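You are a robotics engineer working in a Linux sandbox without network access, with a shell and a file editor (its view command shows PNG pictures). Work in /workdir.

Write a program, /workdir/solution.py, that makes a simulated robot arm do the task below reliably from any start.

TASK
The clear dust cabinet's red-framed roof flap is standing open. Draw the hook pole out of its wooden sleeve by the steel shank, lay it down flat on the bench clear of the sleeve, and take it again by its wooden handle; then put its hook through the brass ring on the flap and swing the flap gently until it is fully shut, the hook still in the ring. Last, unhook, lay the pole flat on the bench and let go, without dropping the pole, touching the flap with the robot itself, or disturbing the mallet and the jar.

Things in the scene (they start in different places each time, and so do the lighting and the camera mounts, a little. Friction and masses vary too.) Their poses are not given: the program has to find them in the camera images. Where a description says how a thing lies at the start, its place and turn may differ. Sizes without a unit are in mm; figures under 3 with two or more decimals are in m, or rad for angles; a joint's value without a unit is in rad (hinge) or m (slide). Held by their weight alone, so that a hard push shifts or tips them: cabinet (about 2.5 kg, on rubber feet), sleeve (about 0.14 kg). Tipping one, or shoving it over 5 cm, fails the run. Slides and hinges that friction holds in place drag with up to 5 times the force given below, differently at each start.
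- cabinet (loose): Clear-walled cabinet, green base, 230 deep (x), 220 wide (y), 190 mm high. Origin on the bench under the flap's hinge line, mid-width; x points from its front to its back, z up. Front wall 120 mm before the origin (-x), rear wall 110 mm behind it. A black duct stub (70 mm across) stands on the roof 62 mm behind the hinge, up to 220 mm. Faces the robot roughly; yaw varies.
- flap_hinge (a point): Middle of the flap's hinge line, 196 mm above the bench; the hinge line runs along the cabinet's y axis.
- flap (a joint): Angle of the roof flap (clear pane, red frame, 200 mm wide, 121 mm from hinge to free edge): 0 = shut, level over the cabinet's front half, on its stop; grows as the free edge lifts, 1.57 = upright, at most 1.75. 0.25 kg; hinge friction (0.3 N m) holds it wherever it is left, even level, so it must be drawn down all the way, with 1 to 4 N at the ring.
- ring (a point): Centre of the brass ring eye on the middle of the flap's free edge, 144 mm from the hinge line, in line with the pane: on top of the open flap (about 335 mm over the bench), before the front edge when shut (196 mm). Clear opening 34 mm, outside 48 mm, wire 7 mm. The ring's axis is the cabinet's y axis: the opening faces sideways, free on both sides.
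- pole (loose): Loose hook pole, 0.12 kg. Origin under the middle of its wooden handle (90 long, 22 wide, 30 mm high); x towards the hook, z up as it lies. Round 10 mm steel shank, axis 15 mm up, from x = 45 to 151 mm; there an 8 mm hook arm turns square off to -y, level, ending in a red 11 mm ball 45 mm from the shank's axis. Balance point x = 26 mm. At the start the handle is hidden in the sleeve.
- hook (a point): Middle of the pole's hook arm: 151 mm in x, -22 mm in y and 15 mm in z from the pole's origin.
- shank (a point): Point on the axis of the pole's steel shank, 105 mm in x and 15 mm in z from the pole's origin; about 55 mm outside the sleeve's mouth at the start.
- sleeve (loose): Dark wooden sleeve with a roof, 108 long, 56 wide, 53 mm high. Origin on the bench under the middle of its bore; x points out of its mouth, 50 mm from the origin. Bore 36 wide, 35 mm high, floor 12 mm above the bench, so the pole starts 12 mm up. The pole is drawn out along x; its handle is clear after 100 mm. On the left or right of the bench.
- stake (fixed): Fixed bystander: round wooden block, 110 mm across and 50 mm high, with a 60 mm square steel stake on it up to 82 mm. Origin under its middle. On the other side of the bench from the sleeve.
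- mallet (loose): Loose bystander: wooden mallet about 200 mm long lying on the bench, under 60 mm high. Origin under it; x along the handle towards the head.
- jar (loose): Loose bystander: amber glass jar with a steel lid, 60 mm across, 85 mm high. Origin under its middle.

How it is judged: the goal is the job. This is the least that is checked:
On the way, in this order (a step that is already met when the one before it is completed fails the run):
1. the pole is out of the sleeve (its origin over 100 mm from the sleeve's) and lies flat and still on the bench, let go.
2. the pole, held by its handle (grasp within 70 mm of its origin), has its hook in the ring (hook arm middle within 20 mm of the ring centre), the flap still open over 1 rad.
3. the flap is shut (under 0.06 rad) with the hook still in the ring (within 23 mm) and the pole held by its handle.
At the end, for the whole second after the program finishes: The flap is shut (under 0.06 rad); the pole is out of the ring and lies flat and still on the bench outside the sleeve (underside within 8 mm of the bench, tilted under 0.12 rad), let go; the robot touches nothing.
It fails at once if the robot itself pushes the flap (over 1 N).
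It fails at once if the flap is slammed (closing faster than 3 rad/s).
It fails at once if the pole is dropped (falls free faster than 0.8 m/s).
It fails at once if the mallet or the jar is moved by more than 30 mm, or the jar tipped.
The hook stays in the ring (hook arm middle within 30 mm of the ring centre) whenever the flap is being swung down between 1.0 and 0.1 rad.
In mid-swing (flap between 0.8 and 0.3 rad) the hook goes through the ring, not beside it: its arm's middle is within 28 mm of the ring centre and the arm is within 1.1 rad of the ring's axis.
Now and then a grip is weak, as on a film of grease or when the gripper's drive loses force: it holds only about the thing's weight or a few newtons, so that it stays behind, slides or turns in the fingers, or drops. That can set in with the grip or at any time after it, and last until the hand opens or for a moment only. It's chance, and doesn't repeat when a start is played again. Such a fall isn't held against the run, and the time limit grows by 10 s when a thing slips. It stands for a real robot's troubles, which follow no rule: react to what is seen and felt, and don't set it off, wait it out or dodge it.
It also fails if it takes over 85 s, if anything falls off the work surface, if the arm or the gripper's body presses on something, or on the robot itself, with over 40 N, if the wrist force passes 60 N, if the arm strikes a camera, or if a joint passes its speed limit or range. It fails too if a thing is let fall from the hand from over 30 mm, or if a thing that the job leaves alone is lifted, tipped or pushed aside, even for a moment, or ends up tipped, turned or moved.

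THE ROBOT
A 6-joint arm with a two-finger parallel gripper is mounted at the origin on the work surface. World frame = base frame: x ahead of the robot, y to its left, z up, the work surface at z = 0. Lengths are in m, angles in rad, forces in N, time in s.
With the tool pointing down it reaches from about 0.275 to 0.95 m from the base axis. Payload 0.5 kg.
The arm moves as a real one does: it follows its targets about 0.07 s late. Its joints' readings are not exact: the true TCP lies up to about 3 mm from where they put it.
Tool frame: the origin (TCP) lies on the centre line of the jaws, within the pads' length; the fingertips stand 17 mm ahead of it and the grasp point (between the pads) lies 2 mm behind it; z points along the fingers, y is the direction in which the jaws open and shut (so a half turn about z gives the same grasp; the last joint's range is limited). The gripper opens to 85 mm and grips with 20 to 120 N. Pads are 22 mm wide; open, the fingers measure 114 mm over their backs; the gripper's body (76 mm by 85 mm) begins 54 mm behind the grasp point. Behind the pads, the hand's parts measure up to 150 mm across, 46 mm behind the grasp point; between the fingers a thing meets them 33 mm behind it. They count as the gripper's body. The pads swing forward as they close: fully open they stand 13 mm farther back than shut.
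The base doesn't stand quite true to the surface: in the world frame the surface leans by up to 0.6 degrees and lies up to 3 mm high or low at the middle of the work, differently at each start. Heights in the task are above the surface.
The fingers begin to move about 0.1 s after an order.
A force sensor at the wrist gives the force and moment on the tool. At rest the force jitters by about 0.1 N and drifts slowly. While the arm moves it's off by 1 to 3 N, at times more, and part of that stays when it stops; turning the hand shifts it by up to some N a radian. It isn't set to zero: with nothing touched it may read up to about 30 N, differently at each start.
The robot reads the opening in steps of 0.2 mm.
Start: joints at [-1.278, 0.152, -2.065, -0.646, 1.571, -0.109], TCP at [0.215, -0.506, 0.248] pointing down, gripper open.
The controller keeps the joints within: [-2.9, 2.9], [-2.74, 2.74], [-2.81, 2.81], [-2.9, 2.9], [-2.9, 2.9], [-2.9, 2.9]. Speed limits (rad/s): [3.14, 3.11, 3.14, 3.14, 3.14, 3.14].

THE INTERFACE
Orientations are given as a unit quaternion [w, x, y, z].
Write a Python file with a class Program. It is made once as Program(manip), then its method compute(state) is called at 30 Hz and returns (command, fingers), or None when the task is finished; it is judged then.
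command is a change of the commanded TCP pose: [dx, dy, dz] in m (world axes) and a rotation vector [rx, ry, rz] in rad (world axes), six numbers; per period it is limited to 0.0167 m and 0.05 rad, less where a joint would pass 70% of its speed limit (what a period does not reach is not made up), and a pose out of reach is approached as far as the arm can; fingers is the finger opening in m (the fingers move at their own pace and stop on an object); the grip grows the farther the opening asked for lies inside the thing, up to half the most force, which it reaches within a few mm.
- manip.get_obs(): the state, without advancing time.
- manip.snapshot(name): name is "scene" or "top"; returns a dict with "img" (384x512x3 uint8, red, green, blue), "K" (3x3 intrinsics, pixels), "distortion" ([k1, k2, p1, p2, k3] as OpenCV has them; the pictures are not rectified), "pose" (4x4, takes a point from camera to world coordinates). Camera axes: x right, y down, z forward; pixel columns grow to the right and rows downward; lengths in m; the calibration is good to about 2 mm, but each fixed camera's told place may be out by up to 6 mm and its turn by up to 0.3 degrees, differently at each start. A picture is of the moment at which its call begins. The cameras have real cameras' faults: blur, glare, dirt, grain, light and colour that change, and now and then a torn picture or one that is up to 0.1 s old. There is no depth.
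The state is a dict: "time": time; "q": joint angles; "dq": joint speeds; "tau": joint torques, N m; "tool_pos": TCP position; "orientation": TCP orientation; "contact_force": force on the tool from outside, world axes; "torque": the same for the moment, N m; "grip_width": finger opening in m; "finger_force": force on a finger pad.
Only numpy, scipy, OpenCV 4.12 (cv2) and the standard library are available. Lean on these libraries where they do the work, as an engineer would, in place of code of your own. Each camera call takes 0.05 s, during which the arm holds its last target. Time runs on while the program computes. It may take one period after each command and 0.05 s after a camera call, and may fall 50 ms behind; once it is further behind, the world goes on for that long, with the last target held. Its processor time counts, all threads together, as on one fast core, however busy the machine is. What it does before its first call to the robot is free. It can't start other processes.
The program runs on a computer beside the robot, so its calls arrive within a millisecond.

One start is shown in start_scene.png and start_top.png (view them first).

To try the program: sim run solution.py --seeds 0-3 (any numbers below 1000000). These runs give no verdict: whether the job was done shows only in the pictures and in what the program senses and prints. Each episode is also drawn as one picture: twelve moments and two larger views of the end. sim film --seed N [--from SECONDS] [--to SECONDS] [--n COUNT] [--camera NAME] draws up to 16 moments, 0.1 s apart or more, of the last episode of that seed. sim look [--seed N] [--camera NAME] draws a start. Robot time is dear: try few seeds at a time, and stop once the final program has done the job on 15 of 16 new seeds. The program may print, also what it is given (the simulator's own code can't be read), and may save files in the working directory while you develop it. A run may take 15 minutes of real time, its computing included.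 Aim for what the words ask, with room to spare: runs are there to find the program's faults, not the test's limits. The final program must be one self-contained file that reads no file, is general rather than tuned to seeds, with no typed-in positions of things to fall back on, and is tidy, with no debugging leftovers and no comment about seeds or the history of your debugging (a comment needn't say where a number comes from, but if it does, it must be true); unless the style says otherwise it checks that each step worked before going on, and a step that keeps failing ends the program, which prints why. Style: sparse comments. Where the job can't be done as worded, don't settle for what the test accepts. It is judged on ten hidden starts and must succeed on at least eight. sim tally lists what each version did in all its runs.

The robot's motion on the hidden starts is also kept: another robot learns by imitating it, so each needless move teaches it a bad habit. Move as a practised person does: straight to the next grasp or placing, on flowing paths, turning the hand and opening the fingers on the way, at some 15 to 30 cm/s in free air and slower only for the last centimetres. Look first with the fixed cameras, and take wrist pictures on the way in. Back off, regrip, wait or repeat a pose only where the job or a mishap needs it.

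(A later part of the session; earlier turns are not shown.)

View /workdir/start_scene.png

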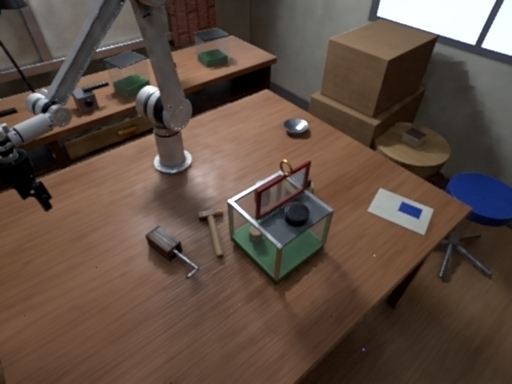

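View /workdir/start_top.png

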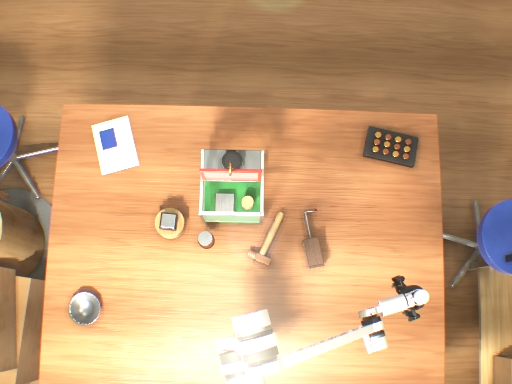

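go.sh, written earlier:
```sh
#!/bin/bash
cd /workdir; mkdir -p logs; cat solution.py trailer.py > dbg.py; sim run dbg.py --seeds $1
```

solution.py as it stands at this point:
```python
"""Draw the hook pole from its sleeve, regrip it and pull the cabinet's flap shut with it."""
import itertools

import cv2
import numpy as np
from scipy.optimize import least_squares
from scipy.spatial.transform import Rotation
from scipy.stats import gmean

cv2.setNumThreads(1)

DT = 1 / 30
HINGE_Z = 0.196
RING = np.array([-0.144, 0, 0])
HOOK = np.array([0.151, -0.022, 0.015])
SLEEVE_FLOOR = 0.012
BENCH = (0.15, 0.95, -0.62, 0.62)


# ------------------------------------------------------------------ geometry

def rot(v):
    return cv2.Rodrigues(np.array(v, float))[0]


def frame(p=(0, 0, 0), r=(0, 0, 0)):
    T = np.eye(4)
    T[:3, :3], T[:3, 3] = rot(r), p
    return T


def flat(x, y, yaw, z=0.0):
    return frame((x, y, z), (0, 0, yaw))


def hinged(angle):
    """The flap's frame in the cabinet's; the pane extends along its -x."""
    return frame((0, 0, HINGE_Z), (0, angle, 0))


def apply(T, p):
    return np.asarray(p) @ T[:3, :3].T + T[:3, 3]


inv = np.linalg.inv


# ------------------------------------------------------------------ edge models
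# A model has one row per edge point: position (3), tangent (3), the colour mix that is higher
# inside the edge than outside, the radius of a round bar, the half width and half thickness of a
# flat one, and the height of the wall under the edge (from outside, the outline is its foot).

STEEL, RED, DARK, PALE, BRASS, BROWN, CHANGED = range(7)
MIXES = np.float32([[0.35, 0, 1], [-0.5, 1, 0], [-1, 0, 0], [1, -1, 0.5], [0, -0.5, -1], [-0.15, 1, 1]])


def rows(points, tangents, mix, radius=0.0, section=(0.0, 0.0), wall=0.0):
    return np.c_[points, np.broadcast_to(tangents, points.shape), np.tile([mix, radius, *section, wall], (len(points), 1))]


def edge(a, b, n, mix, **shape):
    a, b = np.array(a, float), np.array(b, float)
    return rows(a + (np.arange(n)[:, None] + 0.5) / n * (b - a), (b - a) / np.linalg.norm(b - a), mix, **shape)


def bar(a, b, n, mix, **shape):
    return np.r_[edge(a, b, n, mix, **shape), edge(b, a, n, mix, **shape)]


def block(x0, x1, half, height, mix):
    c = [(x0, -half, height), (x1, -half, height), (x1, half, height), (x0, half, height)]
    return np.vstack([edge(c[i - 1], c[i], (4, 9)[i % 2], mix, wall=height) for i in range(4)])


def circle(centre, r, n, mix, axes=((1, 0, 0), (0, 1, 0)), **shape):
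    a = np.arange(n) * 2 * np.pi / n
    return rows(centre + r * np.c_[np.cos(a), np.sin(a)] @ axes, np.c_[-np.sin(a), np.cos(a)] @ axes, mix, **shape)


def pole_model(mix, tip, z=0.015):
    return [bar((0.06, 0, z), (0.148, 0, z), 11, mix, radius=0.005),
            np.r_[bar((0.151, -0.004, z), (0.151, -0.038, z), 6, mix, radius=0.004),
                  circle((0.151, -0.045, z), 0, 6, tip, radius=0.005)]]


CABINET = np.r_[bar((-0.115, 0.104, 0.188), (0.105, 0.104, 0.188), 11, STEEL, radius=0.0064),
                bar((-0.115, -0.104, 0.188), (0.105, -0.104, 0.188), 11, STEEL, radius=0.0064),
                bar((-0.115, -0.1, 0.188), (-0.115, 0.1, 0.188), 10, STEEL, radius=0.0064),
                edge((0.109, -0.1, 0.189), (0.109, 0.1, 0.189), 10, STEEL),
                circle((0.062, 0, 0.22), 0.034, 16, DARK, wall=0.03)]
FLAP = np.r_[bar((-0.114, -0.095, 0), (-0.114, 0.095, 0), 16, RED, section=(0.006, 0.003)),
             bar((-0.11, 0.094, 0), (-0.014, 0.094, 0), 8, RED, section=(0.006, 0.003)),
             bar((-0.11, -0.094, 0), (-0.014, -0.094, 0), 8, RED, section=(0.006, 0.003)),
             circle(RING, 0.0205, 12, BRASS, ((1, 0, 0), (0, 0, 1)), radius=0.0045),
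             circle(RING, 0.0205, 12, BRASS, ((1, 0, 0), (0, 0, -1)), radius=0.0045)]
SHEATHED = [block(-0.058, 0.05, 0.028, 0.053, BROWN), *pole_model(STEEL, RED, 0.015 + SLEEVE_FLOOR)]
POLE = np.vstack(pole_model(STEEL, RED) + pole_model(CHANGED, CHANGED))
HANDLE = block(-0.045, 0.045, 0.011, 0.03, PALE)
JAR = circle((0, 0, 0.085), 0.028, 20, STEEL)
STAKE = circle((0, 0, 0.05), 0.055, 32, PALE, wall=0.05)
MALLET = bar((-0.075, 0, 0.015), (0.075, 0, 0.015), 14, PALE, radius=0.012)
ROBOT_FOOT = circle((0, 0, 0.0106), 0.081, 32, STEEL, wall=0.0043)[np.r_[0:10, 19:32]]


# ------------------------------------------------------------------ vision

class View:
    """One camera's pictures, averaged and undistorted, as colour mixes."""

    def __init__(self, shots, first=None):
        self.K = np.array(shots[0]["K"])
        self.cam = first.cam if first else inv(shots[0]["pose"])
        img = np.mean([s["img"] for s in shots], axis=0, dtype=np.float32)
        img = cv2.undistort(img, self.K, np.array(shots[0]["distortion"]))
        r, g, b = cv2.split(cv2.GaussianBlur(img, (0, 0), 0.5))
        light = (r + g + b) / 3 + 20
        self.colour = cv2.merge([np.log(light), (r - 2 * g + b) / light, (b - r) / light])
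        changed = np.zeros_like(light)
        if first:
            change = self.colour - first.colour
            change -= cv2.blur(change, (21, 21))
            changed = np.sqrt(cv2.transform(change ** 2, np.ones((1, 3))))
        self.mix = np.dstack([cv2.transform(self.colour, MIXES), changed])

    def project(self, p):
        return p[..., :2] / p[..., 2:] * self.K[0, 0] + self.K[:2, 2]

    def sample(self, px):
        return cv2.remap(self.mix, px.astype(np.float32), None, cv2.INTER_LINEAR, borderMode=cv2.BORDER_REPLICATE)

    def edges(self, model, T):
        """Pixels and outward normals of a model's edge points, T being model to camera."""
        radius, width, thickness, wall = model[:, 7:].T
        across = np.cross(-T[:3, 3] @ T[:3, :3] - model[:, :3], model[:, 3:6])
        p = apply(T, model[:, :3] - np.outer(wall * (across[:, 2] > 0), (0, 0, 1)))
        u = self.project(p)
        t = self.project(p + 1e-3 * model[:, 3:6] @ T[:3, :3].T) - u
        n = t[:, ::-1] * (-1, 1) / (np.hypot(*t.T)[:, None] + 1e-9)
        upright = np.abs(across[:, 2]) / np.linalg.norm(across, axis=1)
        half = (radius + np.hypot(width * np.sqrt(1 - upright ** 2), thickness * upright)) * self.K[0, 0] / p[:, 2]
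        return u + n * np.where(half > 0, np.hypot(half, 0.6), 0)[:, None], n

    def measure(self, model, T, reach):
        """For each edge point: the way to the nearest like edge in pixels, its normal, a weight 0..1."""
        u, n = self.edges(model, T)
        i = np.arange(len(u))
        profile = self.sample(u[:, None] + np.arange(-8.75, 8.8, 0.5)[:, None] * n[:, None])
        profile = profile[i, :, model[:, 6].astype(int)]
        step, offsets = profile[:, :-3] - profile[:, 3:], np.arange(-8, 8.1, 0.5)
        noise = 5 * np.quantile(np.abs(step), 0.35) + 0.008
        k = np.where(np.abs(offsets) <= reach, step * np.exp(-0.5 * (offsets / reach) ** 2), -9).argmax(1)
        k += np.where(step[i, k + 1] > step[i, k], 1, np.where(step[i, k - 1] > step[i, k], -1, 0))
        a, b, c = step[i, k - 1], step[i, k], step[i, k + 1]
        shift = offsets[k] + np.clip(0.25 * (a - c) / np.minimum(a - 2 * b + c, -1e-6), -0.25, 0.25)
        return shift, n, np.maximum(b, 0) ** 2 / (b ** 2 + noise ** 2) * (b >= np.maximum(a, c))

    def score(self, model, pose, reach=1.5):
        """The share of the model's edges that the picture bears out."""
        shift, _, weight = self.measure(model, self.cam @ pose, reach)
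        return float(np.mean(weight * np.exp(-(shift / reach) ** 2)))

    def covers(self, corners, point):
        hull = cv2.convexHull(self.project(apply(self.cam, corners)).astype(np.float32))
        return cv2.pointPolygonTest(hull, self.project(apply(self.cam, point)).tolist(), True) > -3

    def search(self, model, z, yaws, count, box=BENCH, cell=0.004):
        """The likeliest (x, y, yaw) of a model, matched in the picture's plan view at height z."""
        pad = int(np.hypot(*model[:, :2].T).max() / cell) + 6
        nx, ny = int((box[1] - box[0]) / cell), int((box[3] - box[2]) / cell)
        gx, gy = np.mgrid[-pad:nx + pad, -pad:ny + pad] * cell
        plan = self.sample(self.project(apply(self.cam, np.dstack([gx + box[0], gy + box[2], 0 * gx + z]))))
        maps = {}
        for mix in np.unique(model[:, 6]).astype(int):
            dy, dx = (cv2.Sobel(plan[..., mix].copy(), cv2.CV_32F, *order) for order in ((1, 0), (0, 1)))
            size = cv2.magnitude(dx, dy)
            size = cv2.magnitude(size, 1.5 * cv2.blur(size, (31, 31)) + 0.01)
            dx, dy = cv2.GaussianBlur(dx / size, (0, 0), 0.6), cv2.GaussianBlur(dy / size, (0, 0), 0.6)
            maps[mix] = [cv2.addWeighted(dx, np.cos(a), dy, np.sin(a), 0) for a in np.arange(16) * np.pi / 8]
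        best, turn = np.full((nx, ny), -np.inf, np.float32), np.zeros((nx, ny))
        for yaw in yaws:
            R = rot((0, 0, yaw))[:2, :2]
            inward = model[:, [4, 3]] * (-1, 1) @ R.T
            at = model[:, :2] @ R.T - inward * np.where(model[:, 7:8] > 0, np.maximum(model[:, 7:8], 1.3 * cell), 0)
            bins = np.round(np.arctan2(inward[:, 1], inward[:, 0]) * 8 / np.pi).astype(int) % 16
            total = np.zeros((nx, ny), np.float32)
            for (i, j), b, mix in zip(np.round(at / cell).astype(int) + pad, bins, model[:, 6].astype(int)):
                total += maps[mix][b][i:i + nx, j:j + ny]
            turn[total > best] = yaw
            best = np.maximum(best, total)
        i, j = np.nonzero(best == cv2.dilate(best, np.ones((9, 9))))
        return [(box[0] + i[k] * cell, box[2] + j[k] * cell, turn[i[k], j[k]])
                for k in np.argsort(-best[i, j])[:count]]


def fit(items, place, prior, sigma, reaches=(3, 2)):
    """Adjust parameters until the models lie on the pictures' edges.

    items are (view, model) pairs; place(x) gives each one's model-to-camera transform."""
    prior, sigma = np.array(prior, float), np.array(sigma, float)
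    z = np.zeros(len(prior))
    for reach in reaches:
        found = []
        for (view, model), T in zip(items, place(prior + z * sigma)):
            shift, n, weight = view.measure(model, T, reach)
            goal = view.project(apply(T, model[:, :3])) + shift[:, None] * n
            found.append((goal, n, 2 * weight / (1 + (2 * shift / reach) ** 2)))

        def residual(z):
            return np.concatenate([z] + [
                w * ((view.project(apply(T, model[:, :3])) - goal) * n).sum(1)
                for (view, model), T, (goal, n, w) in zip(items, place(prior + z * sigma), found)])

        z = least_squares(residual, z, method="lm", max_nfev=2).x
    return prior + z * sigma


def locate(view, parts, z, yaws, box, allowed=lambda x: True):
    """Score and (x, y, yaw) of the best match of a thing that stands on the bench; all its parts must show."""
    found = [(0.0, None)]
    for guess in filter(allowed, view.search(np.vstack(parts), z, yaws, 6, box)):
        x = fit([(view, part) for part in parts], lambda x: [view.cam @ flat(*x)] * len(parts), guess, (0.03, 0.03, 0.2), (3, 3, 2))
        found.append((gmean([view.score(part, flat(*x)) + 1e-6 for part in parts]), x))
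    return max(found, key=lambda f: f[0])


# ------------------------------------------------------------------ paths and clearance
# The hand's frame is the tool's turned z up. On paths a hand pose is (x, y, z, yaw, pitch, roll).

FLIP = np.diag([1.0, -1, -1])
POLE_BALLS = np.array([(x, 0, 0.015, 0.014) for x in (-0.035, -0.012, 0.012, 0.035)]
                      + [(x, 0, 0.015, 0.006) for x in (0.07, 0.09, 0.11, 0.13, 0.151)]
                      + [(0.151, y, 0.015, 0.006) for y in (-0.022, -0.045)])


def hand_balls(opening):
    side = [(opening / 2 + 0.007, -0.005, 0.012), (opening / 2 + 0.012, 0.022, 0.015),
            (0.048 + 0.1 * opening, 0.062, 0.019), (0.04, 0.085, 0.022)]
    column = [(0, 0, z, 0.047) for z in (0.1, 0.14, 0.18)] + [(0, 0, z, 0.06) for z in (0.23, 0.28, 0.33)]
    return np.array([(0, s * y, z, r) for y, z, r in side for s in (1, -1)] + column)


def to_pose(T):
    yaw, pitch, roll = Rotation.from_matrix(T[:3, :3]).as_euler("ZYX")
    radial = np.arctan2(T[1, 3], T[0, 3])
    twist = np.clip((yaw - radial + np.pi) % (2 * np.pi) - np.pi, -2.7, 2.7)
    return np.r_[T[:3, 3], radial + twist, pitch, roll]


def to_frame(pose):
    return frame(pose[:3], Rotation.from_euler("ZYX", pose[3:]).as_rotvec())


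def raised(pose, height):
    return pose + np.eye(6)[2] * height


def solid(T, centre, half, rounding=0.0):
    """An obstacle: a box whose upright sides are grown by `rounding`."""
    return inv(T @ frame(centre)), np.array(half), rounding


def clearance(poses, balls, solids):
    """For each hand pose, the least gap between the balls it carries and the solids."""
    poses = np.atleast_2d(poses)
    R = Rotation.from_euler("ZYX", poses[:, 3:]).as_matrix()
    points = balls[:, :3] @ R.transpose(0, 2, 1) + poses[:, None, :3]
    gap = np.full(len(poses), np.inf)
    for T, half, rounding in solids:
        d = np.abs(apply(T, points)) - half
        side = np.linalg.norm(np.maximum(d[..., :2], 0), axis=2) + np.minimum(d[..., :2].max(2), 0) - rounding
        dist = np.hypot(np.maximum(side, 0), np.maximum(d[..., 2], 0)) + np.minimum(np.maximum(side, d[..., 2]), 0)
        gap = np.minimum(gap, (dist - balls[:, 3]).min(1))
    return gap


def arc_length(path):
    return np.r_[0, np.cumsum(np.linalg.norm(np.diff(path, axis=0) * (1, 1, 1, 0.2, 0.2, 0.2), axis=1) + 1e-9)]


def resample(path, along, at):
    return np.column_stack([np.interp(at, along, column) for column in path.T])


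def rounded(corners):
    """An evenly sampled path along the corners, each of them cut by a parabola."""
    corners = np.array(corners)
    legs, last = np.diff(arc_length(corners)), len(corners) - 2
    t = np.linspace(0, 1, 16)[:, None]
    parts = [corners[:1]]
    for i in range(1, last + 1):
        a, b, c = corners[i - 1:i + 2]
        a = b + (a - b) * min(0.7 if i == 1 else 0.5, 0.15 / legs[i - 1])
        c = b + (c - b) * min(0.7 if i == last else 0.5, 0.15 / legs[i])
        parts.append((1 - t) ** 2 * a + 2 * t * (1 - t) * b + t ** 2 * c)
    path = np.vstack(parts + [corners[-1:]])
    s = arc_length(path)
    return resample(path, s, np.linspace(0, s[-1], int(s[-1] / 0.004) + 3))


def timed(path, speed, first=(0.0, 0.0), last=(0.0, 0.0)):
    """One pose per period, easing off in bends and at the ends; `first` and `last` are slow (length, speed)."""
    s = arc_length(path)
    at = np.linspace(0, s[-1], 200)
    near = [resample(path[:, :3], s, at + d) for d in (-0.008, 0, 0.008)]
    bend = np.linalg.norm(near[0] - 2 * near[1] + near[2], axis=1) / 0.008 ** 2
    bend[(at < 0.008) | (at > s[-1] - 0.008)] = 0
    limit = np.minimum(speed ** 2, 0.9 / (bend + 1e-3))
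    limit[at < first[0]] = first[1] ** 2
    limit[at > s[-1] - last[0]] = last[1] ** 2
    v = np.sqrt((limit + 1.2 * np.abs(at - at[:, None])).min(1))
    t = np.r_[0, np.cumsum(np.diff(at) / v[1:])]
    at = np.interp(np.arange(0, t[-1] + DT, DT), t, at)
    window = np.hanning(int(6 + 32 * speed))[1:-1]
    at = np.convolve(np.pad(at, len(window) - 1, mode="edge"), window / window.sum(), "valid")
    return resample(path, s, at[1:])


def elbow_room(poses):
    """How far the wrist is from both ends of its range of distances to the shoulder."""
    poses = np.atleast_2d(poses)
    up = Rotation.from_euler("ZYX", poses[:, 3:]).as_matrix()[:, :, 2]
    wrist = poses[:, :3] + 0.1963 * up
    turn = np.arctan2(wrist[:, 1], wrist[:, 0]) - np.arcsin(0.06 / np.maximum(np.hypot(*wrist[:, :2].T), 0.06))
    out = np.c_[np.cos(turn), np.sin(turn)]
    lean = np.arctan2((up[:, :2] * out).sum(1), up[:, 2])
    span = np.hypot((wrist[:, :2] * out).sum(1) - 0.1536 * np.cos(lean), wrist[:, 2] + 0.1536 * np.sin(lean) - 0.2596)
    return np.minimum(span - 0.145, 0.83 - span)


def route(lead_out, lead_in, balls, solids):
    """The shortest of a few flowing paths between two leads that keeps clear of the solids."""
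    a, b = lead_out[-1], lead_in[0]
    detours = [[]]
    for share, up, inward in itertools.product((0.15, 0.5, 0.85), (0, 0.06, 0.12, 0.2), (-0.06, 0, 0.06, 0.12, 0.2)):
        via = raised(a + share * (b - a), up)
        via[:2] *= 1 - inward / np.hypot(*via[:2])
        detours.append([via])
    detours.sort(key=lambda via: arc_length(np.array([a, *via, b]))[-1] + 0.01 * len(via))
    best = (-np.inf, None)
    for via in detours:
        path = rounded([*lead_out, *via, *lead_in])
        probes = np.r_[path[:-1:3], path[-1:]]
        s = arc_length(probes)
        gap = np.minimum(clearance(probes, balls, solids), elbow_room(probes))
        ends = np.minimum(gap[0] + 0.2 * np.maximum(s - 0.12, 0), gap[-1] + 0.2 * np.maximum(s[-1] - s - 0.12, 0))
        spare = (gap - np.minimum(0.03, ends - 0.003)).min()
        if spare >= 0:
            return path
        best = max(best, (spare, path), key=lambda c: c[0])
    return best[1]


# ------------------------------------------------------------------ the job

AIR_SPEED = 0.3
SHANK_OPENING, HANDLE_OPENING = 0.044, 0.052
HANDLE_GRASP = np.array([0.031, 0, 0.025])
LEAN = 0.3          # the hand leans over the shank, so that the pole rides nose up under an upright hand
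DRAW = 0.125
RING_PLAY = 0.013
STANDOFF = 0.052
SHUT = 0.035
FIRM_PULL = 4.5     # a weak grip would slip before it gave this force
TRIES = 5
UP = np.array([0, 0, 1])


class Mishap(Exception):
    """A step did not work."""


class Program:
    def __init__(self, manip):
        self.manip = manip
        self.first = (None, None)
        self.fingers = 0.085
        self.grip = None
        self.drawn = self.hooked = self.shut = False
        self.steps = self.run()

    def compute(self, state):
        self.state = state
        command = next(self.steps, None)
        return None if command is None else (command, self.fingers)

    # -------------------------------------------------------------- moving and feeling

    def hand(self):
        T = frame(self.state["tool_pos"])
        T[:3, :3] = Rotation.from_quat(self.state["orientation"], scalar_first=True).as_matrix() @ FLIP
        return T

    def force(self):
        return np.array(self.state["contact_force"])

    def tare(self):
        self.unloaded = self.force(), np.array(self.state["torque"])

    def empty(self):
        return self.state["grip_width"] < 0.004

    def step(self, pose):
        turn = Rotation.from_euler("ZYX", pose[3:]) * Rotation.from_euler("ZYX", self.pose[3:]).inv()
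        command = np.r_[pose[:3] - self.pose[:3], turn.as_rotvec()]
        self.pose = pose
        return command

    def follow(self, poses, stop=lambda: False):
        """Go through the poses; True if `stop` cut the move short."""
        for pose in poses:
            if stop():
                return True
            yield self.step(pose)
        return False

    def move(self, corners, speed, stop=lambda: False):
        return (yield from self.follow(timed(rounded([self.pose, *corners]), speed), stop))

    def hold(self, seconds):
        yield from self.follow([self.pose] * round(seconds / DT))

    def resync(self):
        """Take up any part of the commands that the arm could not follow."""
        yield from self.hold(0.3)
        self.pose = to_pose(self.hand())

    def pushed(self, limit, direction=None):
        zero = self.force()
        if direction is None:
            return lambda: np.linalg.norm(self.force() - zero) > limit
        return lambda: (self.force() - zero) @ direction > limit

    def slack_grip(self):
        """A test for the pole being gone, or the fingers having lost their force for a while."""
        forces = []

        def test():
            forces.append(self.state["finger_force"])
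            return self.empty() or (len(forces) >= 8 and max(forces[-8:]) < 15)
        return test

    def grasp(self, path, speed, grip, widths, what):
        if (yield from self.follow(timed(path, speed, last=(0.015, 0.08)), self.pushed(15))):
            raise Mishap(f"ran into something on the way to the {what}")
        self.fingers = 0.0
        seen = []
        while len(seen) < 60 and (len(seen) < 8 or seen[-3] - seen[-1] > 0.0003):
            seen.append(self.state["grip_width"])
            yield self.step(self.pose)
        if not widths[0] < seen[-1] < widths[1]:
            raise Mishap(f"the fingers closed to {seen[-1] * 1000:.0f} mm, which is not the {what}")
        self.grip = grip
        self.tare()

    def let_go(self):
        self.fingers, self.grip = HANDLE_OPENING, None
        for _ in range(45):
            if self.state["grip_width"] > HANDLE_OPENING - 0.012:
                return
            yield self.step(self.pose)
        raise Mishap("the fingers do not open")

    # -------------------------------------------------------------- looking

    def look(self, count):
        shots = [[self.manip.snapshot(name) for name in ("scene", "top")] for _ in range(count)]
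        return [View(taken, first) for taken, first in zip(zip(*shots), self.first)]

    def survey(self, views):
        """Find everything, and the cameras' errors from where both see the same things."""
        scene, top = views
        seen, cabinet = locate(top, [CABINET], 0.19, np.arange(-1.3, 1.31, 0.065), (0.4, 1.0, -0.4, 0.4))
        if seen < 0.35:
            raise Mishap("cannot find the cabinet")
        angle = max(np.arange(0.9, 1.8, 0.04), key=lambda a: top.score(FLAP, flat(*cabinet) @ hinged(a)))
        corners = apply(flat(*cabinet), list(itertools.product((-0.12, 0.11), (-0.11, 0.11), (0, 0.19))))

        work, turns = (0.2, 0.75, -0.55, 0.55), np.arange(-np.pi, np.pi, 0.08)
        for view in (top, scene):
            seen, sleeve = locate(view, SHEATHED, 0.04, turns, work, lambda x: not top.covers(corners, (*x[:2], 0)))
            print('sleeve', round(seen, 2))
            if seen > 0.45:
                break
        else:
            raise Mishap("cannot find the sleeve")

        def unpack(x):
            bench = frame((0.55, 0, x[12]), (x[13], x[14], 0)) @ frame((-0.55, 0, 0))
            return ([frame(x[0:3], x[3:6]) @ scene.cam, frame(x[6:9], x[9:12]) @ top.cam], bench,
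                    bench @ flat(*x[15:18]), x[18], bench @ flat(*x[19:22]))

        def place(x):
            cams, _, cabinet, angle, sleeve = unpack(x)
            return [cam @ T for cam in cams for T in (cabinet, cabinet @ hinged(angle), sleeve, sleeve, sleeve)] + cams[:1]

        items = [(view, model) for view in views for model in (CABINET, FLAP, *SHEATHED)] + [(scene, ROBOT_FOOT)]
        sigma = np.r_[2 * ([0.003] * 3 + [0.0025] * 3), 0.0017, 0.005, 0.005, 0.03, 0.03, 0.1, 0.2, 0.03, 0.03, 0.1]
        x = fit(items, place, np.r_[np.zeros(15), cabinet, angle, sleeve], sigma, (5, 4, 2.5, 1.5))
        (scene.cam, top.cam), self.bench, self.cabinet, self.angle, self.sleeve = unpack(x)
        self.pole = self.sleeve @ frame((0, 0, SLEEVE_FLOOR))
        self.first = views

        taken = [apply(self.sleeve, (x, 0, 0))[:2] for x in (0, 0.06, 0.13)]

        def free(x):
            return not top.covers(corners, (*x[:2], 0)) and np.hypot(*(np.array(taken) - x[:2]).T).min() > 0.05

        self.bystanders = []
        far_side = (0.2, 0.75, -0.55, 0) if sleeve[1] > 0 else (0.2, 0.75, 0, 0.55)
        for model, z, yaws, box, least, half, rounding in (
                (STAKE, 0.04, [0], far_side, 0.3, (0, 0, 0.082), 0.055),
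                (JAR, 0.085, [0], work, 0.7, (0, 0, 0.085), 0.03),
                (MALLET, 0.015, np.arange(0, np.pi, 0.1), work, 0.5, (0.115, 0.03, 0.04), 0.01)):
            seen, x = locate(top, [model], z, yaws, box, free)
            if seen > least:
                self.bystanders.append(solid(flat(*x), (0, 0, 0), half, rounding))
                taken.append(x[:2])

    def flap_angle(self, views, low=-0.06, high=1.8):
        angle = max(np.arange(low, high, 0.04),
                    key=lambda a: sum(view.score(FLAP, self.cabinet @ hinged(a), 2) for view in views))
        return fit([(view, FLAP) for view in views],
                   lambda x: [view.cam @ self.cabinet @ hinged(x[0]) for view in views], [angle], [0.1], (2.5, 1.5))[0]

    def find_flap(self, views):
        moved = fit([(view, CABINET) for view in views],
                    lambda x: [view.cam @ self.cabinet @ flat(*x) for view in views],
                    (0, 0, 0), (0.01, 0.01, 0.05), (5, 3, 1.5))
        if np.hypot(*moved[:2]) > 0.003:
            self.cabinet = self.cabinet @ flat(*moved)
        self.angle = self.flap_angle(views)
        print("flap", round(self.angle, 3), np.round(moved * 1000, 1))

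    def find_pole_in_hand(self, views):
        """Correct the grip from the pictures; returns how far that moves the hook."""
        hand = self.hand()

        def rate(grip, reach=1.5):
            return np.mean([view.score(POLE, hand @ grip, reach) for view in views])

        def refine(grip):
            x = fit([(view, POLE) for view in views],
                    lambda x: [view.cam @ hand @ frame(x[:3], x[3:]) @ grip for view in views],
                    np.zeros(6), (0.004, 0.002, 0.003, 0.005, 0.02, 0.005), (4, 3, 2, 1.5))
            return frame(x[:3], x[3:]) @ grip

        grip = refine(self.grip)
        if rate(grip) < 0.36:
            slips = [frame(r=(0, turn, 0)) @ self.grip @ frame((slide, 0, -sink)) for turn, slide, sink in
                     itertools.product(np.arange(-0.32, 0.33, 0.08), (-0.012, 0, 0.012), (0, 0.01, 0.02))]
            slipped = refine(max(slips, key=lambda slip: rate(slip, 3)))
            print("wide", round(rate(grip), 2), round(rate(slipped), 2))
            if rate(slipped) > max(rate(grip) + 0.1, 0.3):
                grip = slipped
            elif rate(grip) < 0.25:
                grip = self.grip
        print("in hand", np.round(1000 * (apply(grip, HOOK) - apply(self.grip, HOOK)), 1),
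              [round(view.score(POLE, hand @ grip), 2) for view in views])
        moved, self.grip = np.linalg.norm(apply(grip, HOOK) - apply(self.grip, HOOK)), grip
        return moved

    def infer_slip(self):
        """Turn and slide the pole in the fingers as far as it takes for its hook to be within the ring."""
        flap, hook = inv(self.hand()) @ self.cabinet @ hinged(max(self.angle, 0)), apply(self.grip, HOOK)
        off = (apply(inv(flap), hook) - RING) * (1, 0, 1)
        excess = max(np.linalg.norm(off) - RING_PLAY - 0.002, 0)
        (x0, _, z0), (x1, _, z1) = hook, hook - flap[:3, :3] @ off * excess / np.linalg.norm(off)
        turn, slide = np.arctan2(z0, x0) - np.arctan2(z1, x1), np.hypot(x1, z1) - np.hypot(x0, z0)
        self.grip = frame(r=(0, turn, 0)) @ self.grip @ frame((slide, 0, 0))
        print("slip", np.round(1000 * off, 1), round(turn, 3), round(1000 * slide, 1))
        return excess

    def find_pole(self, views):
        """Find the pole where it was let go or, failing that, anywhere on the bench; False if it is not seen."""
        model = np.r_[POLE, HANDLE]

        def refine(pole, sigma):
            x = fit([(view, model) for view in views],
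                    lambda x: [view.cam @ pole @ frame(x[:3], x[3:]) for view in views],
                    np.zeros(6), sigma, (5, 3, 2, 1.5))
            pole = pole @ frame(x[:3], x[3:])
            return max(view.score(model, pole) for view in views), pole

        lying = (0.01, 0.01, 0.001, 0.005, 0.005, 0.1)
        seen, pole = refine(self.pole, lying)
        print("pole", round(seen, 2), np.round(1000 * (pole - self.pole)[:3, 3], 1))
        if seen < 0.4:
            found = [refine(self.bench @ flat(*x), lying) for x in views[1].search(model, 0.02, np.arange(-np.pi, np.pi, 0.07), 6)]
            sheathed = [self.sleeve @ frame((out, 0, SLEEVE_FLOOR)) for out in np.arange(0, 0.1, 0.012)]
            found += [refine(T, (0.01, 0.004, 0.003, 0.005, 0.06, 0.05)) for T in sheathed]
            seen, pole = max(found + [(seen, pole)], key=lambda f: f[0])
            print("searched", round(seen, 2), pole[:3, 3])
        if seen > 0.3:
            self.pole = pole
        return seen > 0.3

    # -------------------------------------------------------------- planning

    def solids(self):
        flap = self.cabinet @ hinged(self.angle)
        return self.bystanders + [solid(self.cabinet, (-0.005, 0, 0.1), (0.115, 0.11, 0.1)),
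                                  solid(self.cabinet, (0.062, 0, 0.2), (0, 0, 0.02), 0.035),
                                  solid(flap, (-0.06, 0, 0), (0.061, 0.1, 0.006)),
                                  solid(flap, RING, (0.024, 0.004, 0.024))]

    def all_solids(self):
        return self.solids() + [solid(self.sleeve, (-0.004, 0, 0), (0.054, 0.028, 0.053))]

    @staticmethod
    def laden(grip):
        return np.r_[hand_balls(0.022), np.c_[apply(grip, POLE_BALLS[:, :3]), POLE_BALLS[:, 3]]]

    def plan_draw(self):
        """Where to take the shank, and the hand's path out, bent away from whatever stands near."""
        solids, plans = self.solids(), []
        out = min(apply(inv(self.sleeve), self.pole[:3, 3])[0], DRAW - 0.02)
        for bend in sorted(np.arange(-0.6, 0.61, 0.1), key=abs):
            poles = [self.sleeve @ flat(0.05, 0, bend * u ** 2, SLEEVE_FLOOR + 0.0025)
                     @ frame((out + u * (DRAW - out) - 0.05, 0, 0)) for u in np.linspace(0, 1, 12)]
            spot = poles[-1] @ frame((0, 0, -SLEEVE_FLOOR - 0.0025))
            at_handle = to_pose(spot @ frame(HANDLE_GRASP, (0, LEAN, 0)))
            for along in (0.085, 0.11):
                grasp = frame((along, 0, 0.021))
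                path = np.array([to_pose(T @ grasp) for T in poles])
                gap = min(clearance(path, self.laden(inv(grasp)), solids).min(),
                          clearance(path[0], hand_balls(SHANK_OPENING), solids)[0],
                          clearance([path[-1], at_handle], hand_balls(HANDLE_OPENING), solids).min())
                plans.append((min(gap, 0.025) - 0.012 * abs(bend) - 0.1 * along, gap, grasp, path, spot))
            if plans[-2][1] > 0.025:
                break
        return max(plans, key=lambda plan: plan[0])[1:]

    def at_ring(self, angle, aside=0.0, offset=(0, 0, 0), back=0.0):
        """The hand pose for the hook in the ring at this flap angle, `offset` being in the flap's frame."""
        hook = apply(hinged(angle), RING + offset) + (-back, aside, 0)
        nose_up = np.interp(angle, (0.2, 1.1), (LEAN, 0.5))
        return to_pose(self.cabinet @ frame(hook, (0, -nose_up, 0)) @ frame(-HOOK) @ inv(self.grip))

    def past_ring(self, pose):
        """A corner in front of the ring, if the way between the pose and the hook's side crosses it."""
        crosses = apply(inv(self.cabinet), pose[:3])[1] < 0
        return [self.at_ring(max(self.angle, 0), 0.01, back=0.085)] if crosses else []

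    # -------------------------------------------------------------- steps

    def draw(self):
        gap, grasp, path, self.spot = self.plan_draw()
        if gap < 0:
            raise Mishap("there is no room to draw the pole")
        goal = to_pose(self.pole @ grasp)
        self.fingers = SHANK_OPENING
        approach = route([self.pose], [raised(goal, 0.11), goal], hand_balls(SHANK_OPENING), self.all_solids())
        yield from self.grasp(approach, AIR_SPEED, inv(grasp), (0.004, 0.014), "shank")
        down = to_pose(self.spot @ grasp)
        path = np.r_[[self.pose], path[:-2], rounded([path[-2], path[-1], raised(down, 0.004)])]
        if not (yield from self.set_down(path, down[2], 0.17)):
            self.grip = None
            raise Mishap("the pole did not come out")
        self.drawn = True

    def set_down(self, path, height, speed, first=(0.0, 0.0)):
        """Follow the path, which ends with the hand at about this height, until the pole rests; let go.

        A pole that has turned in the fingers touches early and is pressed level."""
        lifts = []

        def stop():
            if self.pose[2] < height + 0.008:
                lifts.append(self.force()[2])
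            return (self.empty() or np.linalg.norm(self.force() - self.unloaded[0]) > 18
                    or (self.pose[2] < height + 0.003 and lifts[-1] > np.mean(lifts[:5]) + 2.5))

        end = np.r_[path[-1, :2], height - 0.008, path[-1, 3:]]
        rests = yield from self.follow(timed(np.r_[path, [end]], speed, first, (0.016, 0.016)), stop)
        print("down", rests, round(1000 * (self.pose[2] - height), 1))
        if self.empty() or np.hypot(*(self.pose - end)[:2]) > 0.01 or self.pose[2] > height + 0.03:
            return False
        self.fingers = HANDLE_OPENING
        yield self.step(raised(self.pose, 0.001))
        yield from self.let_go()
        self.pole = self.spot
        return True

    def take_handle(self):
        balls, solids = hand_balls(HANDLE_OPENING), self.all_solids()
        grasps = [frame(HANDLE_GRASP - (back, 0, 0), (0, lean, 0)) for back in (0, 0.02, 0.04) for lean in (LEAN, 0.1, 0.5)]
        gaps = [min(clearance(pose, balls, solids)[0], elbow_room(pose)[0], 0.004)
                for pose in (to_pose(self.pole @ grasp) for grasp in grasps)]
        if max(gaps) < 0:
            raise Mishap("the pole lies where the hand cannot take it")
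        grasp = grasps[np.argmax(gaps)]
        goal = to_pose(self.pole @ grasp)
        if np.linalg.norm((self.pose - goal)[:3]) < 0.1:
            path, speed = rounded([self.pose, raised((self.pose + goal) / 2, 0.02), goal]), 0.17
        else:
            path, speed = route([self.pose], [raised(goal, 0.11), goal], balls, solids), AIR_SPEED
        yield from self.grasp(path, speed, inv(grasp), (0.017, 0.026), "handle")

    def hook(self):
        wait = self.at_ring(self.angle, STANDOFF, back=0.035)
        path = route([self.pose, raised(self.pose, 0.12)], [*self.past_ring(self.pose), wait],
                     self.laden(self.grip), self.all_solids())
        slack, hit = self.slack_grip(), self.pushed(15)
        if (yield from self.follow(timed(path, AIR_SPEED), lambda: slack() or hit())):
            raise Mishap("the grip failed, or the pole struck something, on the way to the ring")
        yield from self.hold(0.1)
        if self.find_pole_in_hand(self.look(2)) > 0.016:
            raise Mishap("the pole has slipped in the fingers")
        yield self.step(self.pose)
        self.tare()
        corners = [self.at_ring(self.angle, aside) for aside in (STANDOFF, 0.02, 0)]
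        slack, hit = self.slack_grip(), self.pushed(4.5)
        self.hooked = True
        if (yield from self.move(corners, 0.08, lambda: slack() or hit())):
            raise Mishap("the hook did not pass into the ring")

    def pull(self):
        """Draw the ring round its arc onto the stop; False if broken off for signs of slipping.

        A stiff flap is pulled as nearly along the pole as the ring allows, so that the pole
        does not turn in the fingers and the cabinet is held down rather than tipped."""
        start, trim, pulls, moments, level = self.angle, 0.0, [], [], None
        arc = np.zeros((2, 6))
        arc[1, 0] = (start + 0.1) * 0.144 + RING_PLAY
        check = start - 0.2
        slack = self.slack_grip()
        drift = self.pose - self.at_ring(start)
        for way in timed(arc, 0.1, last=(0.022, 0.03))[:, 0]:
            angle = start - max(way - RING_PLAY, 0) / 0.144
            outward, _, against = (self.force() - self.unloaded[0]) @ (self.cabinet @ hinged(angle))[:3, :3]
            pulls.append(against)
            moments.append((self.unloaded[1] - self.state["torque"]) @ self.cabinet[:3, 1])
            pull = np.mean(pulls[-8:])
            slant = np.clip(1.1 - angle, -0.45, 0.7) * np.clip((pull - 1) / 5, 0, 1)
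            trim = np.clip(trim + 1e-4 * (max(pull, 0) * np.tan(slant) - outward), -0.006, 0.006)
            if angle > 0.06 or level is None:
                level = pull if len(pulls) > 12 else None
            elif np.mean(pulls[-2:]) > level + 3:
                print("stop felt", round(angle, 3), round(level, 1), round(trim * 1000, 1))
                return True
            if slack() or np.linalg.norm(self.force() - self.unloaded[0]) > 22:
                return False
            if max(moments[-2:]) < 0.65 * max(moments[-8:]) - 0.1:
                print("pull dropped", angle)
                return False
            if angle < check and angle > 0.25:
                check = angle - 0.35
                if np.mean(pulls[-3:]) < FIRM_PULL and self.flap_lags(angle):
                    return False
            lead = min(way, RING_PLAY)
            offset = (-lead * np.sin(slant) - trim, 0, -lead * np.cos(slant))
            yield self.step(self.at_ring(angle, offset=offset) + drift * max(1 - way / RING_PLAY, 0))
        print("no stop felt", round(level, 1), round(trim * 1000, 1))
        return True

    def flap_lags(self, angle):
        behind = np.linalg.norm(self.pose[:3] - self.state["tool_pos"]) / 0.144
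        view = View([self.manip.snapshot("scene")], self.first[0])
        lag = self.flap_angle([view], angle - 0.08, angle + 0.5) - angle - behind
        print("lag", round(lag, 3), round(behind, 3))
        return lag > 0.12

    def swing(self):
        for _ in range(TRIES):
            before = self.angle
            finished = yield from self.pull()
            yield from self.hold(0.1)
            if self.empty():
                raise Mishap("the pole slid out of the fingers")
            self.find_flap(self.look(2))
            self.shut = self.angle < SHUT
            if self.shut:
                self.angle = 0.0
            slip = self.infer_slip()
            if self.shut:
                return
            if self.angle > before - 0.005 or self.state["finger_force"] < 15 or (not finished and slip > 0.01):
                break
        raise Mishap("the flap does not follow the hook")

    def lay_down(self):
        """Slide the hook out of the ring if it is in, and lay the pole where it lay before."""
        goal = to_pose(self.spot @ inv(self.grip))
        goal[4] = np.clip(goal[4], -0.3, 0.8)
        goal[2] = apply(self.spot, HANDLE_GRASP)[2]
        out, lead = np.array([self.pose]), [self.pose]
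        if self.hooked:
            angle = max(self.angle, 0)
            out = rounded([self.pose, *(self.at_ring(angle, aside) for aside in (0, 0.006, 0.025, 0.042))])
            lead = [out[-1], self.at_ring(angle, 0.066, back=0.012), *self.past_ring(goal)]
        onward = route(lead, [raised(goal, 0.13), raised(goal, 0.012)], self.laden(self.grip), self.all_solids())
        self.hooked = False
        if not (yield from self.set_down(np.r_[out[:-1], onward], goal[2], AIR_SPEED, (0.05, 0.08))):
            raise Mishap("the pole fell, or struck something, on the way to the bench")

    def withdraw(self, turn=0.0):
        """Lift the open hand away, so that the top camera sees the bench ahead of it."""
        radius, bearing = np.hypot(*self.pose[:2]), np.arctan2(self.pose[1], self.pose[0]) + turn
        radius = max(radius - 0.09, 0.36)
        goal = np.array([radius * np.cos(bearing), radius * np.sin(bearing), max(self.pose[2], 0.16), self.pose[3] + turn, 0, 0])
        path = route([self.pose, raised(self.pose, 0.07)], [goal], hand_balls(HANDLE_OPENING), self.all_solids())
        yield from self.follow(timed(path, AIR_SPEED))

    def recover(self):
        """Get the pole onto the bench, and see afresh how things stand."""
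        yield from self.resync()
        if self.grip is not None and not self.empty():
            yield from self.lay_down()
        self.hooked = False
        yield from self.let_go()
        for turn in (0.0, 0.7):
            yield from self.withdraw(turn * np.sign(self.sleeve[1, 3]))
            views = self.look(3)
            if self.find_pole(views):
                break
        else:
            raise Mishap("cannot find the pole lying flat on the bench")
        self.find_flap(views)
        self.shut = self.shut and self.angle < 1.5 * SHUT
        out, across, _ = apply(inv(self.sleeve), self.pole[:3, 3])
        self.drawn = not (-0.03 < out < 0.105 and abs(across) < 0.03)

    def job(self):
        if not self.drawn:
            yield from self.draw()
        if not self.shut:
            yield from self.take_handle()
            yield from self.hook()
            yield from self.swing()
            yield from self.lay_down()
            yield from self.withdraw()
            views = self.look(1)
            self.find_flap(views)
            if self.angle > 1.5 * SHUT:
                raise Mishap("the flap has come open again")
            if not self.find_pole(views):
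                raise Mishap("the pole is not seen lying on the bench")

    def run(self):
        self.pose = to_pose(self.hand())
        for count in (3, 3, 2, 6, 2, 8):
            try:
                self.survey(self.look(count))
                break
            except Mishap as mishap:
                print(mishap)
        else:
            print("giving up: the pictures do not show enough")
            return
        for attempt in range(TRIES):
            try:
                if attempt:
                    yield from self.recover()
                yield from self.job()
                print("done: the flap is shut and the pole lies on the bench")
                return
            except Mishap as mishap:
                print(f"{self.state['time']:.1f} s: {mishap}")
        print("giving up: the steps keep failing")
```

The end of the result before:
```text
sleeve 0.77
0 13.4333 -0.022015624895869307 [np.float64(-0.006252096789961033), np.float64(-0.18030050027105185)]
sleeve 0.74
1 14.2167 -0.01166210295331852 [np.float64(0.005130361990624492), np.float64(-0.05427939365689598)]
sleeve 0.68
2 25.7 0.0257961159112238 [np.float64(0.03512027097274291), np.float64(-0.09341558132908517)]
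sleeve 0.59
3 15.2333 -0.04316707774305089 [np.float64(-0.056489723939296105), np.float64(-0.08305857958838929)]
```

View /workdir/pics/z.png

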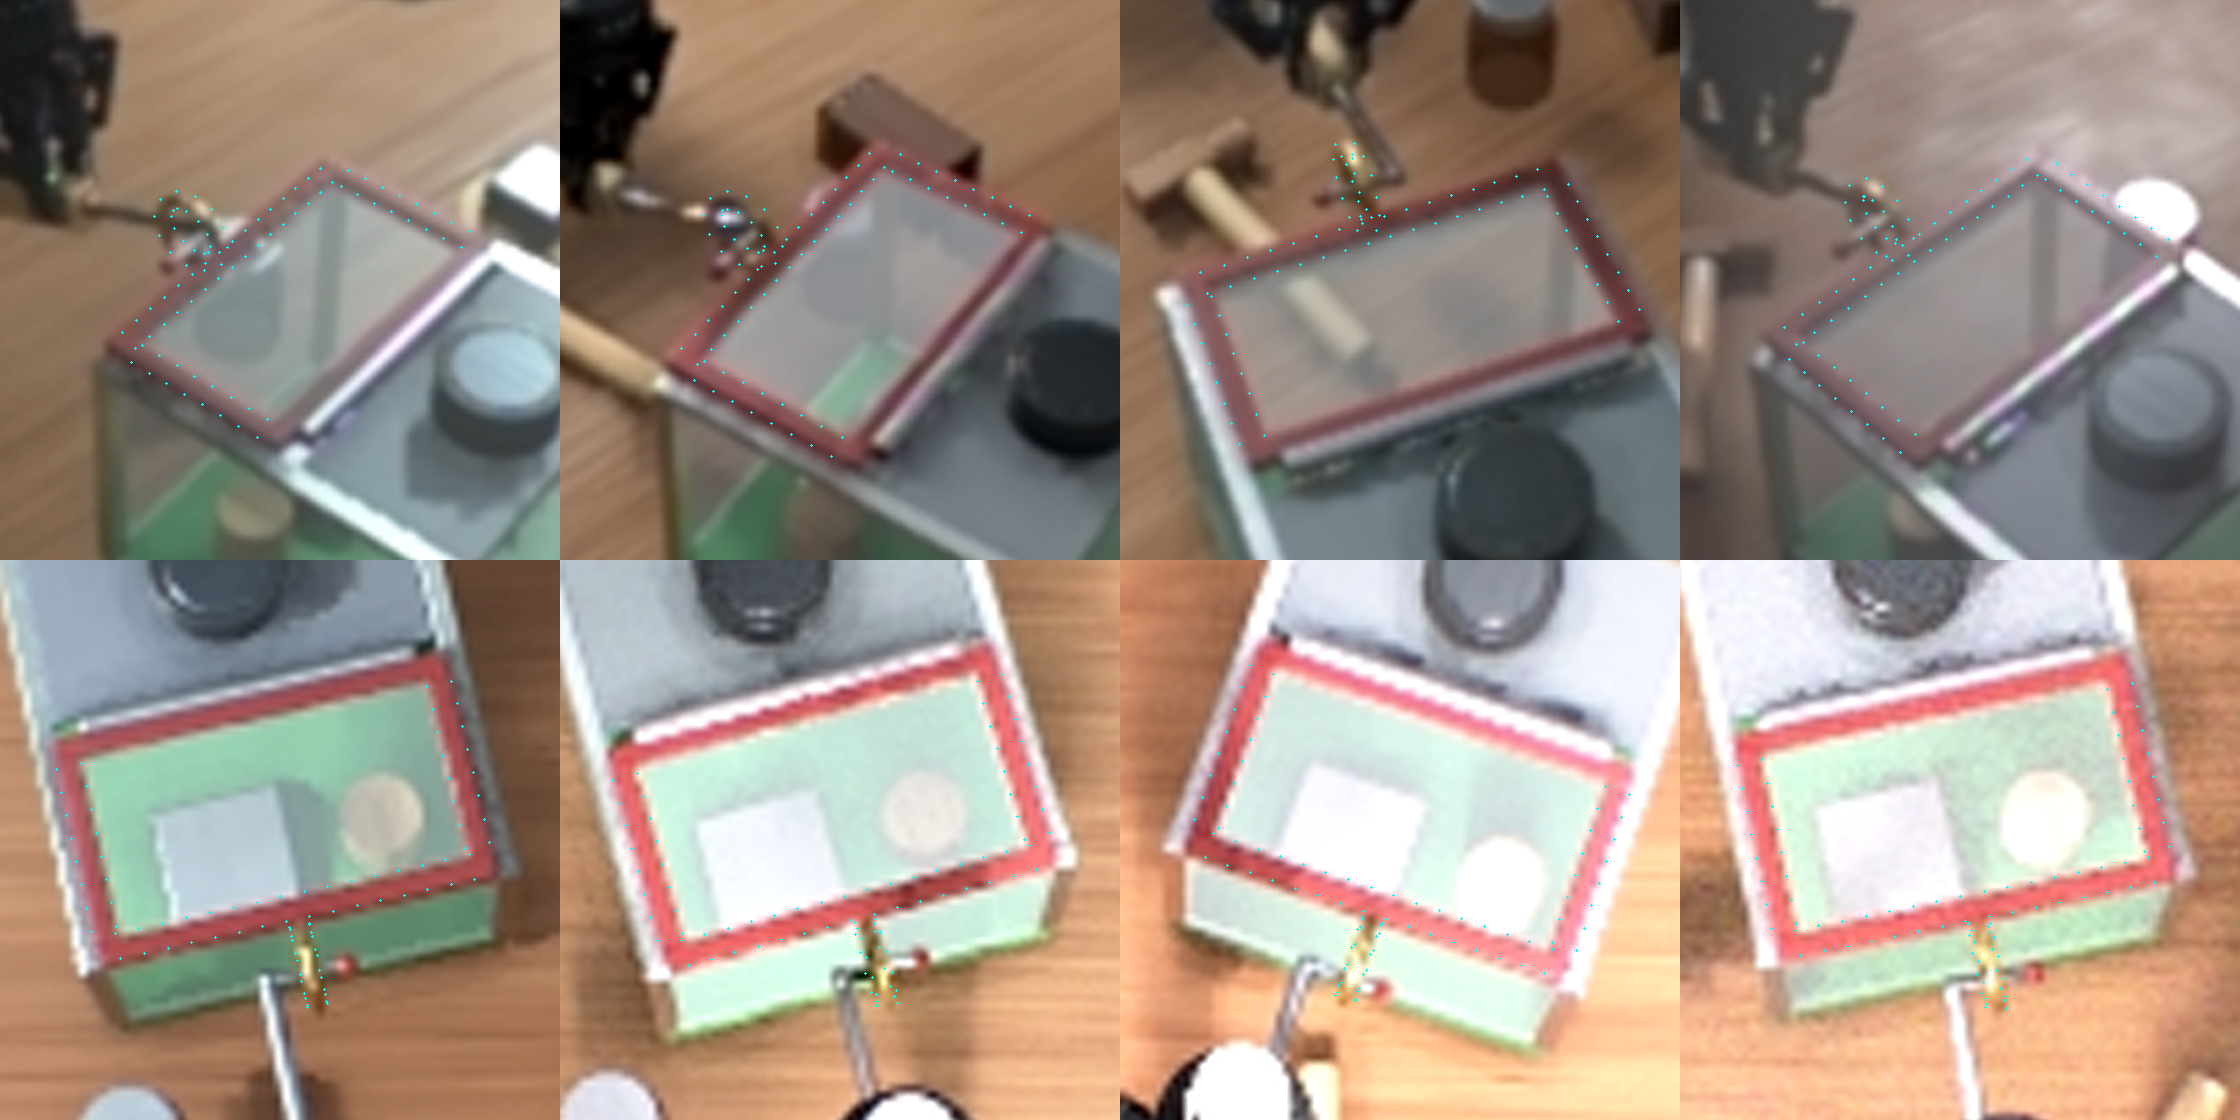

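```bash
cd /workdir; sed -i 's/(-0.114, -0.095, 0), (-0.114, 0.095, 0)/(-0.115, -0.095, 0), (-0.115, 0.095, 0)/' solution.py; ./go.sh 10-14 | grep -v drawn
```

```text
seed 10: ran (20.21 s, 0.28 s of it while the program computed)
  peaks (forces smoothed over 0.04 s; joint_speed as a share of its limit): {'wrist_N': 10.51, 'joint_speed': 0.26}
  printed:
    /workdir/logs/r005.pkl
    sleeve 0.68
    down True -3.6
    in hand [-3.7 -2.3 -1. ] [0.42, 0.51]
    stop felt -0.054 6.0 -0.5
    flap 0.013 [-0.1 -0.1  1.7]
    slip [ -5.3  -0.  -14.4] -0.003 0.2
    down True -0.2
    flap 0.009 [-0.1 -0.2  2.1]
    pole 0.58 [2.  1.1 0.6]
    done: the flap is shut and the pole lies on the bench
seed 11: ran (22.12 s, 0.75 s of it while the program computed)
  peaks (forces smoothed over 0.04 s; joint_speed as a share of its limit): {'wrist_N': 13.88, 'joint_speed': 0.3}
  printed:
    /workdir/logs/r007.pkl
    sleeve 0.4
    sleeve 0.25
    cannot find the sleeve
    sleeve 0.4
    sleeve 0.21
    cannot find the sleeve
    sleeve 0.47
    down True 0.0
    in hand [ 0.1  2.  -0.9] [0.44, 0.4]
    stop felt -0.057 4.9 -2.6
    flap 0.007 [ 0.1 -0.1  5.3]
    slip [ -3.6  -0.  -15.6] -0.008 0.4
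    down True -0.6
    flap 0.004 [0.5 0.3 1.9]
    pole 0.48 [-2.7 -2.1  0.4]
    done: the flap is shut and the pole lies on the bench
seed 12: ran (21.77 s, 0.33 s of it while the program computed)
  peaks (forces smoothed over 0.04 s; joint_speed as a share of its limit): {'wrist_N': 9.3, 'joint_speed': 0.32}
  printed:
    /workdir/logs/r006.pkl
    sleeve 0.79
    down True -0.9
    in hand [-0.2  2.3 -0.4] [0.37, 0.49]
    lag 0.096 0.052
    lag 0.056 0.046
    lag 0.024 0.047
    stop felt -0.055 1.3 -1.1
    flap -0.023 [-0.3  0.   3.5]
    slip [  1.4   0.  -17.6] -0.022 0.4
    down True -0.8
    flap -0.056 [-0.4 -0.1  5.8]
    pole 0.63 [-0.1 -1.1  0.5]
    done: the flap is shut and the pole lies on the bench
seed 13: ran (19.75 s, 0.35 s of it while the program computed)
  peaks (forces smoothed over 0.04 s; joint_speed as a share of its limit): {'wrist_N': 11.27, 'joint_speed': 0.32}
  printed:
    /workdir/logs/r004.pkl
    sleeve 0.57
    down True -2.0
    in hand [-0.7 -1.1  0.9] [0.34, 0.47]
    stop felt -0.076 6.3 0.8
    flap 0.019 [-0.6  0.1  3.4]
    slip [ -5.6  -0.  -16.3] -0.016 1.2
    down True 2.4
    flap 0.02 [-0.8  0.3  2.9]
    pole 0.59 [-1.2 -2.8  2.3]
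    done: the flap is shut and the pole lies on the bench
seed 14: ran (22.84 s, 0.28 s of it while the program computed)
  peaks (forces smoothed over 0.04 s; joint_speed as a share of its limit): {'wrist_N': 13.94, 'joint_speed': 0.34}
  printed:
    /workdir/logs/r008.pkl
    sleeve 0.77
    down True -0.9
    in hand [-3.2  5.3 -0.4] [0.33, 0.59]
    no stop felt 5.8 -0.7
    flap -0.052 [-0.5  0.1  1.6]
    slip [ -5.3  -0.  -22.2] -0.058 3.7
    down True -0.9
    flap -0.056 [-0.3  0.2  0.8]
    pole 0.63 [ 1.3 -1.3 -0.4]
    done: the flap is shut and the pole lies on the bench
5 run
```

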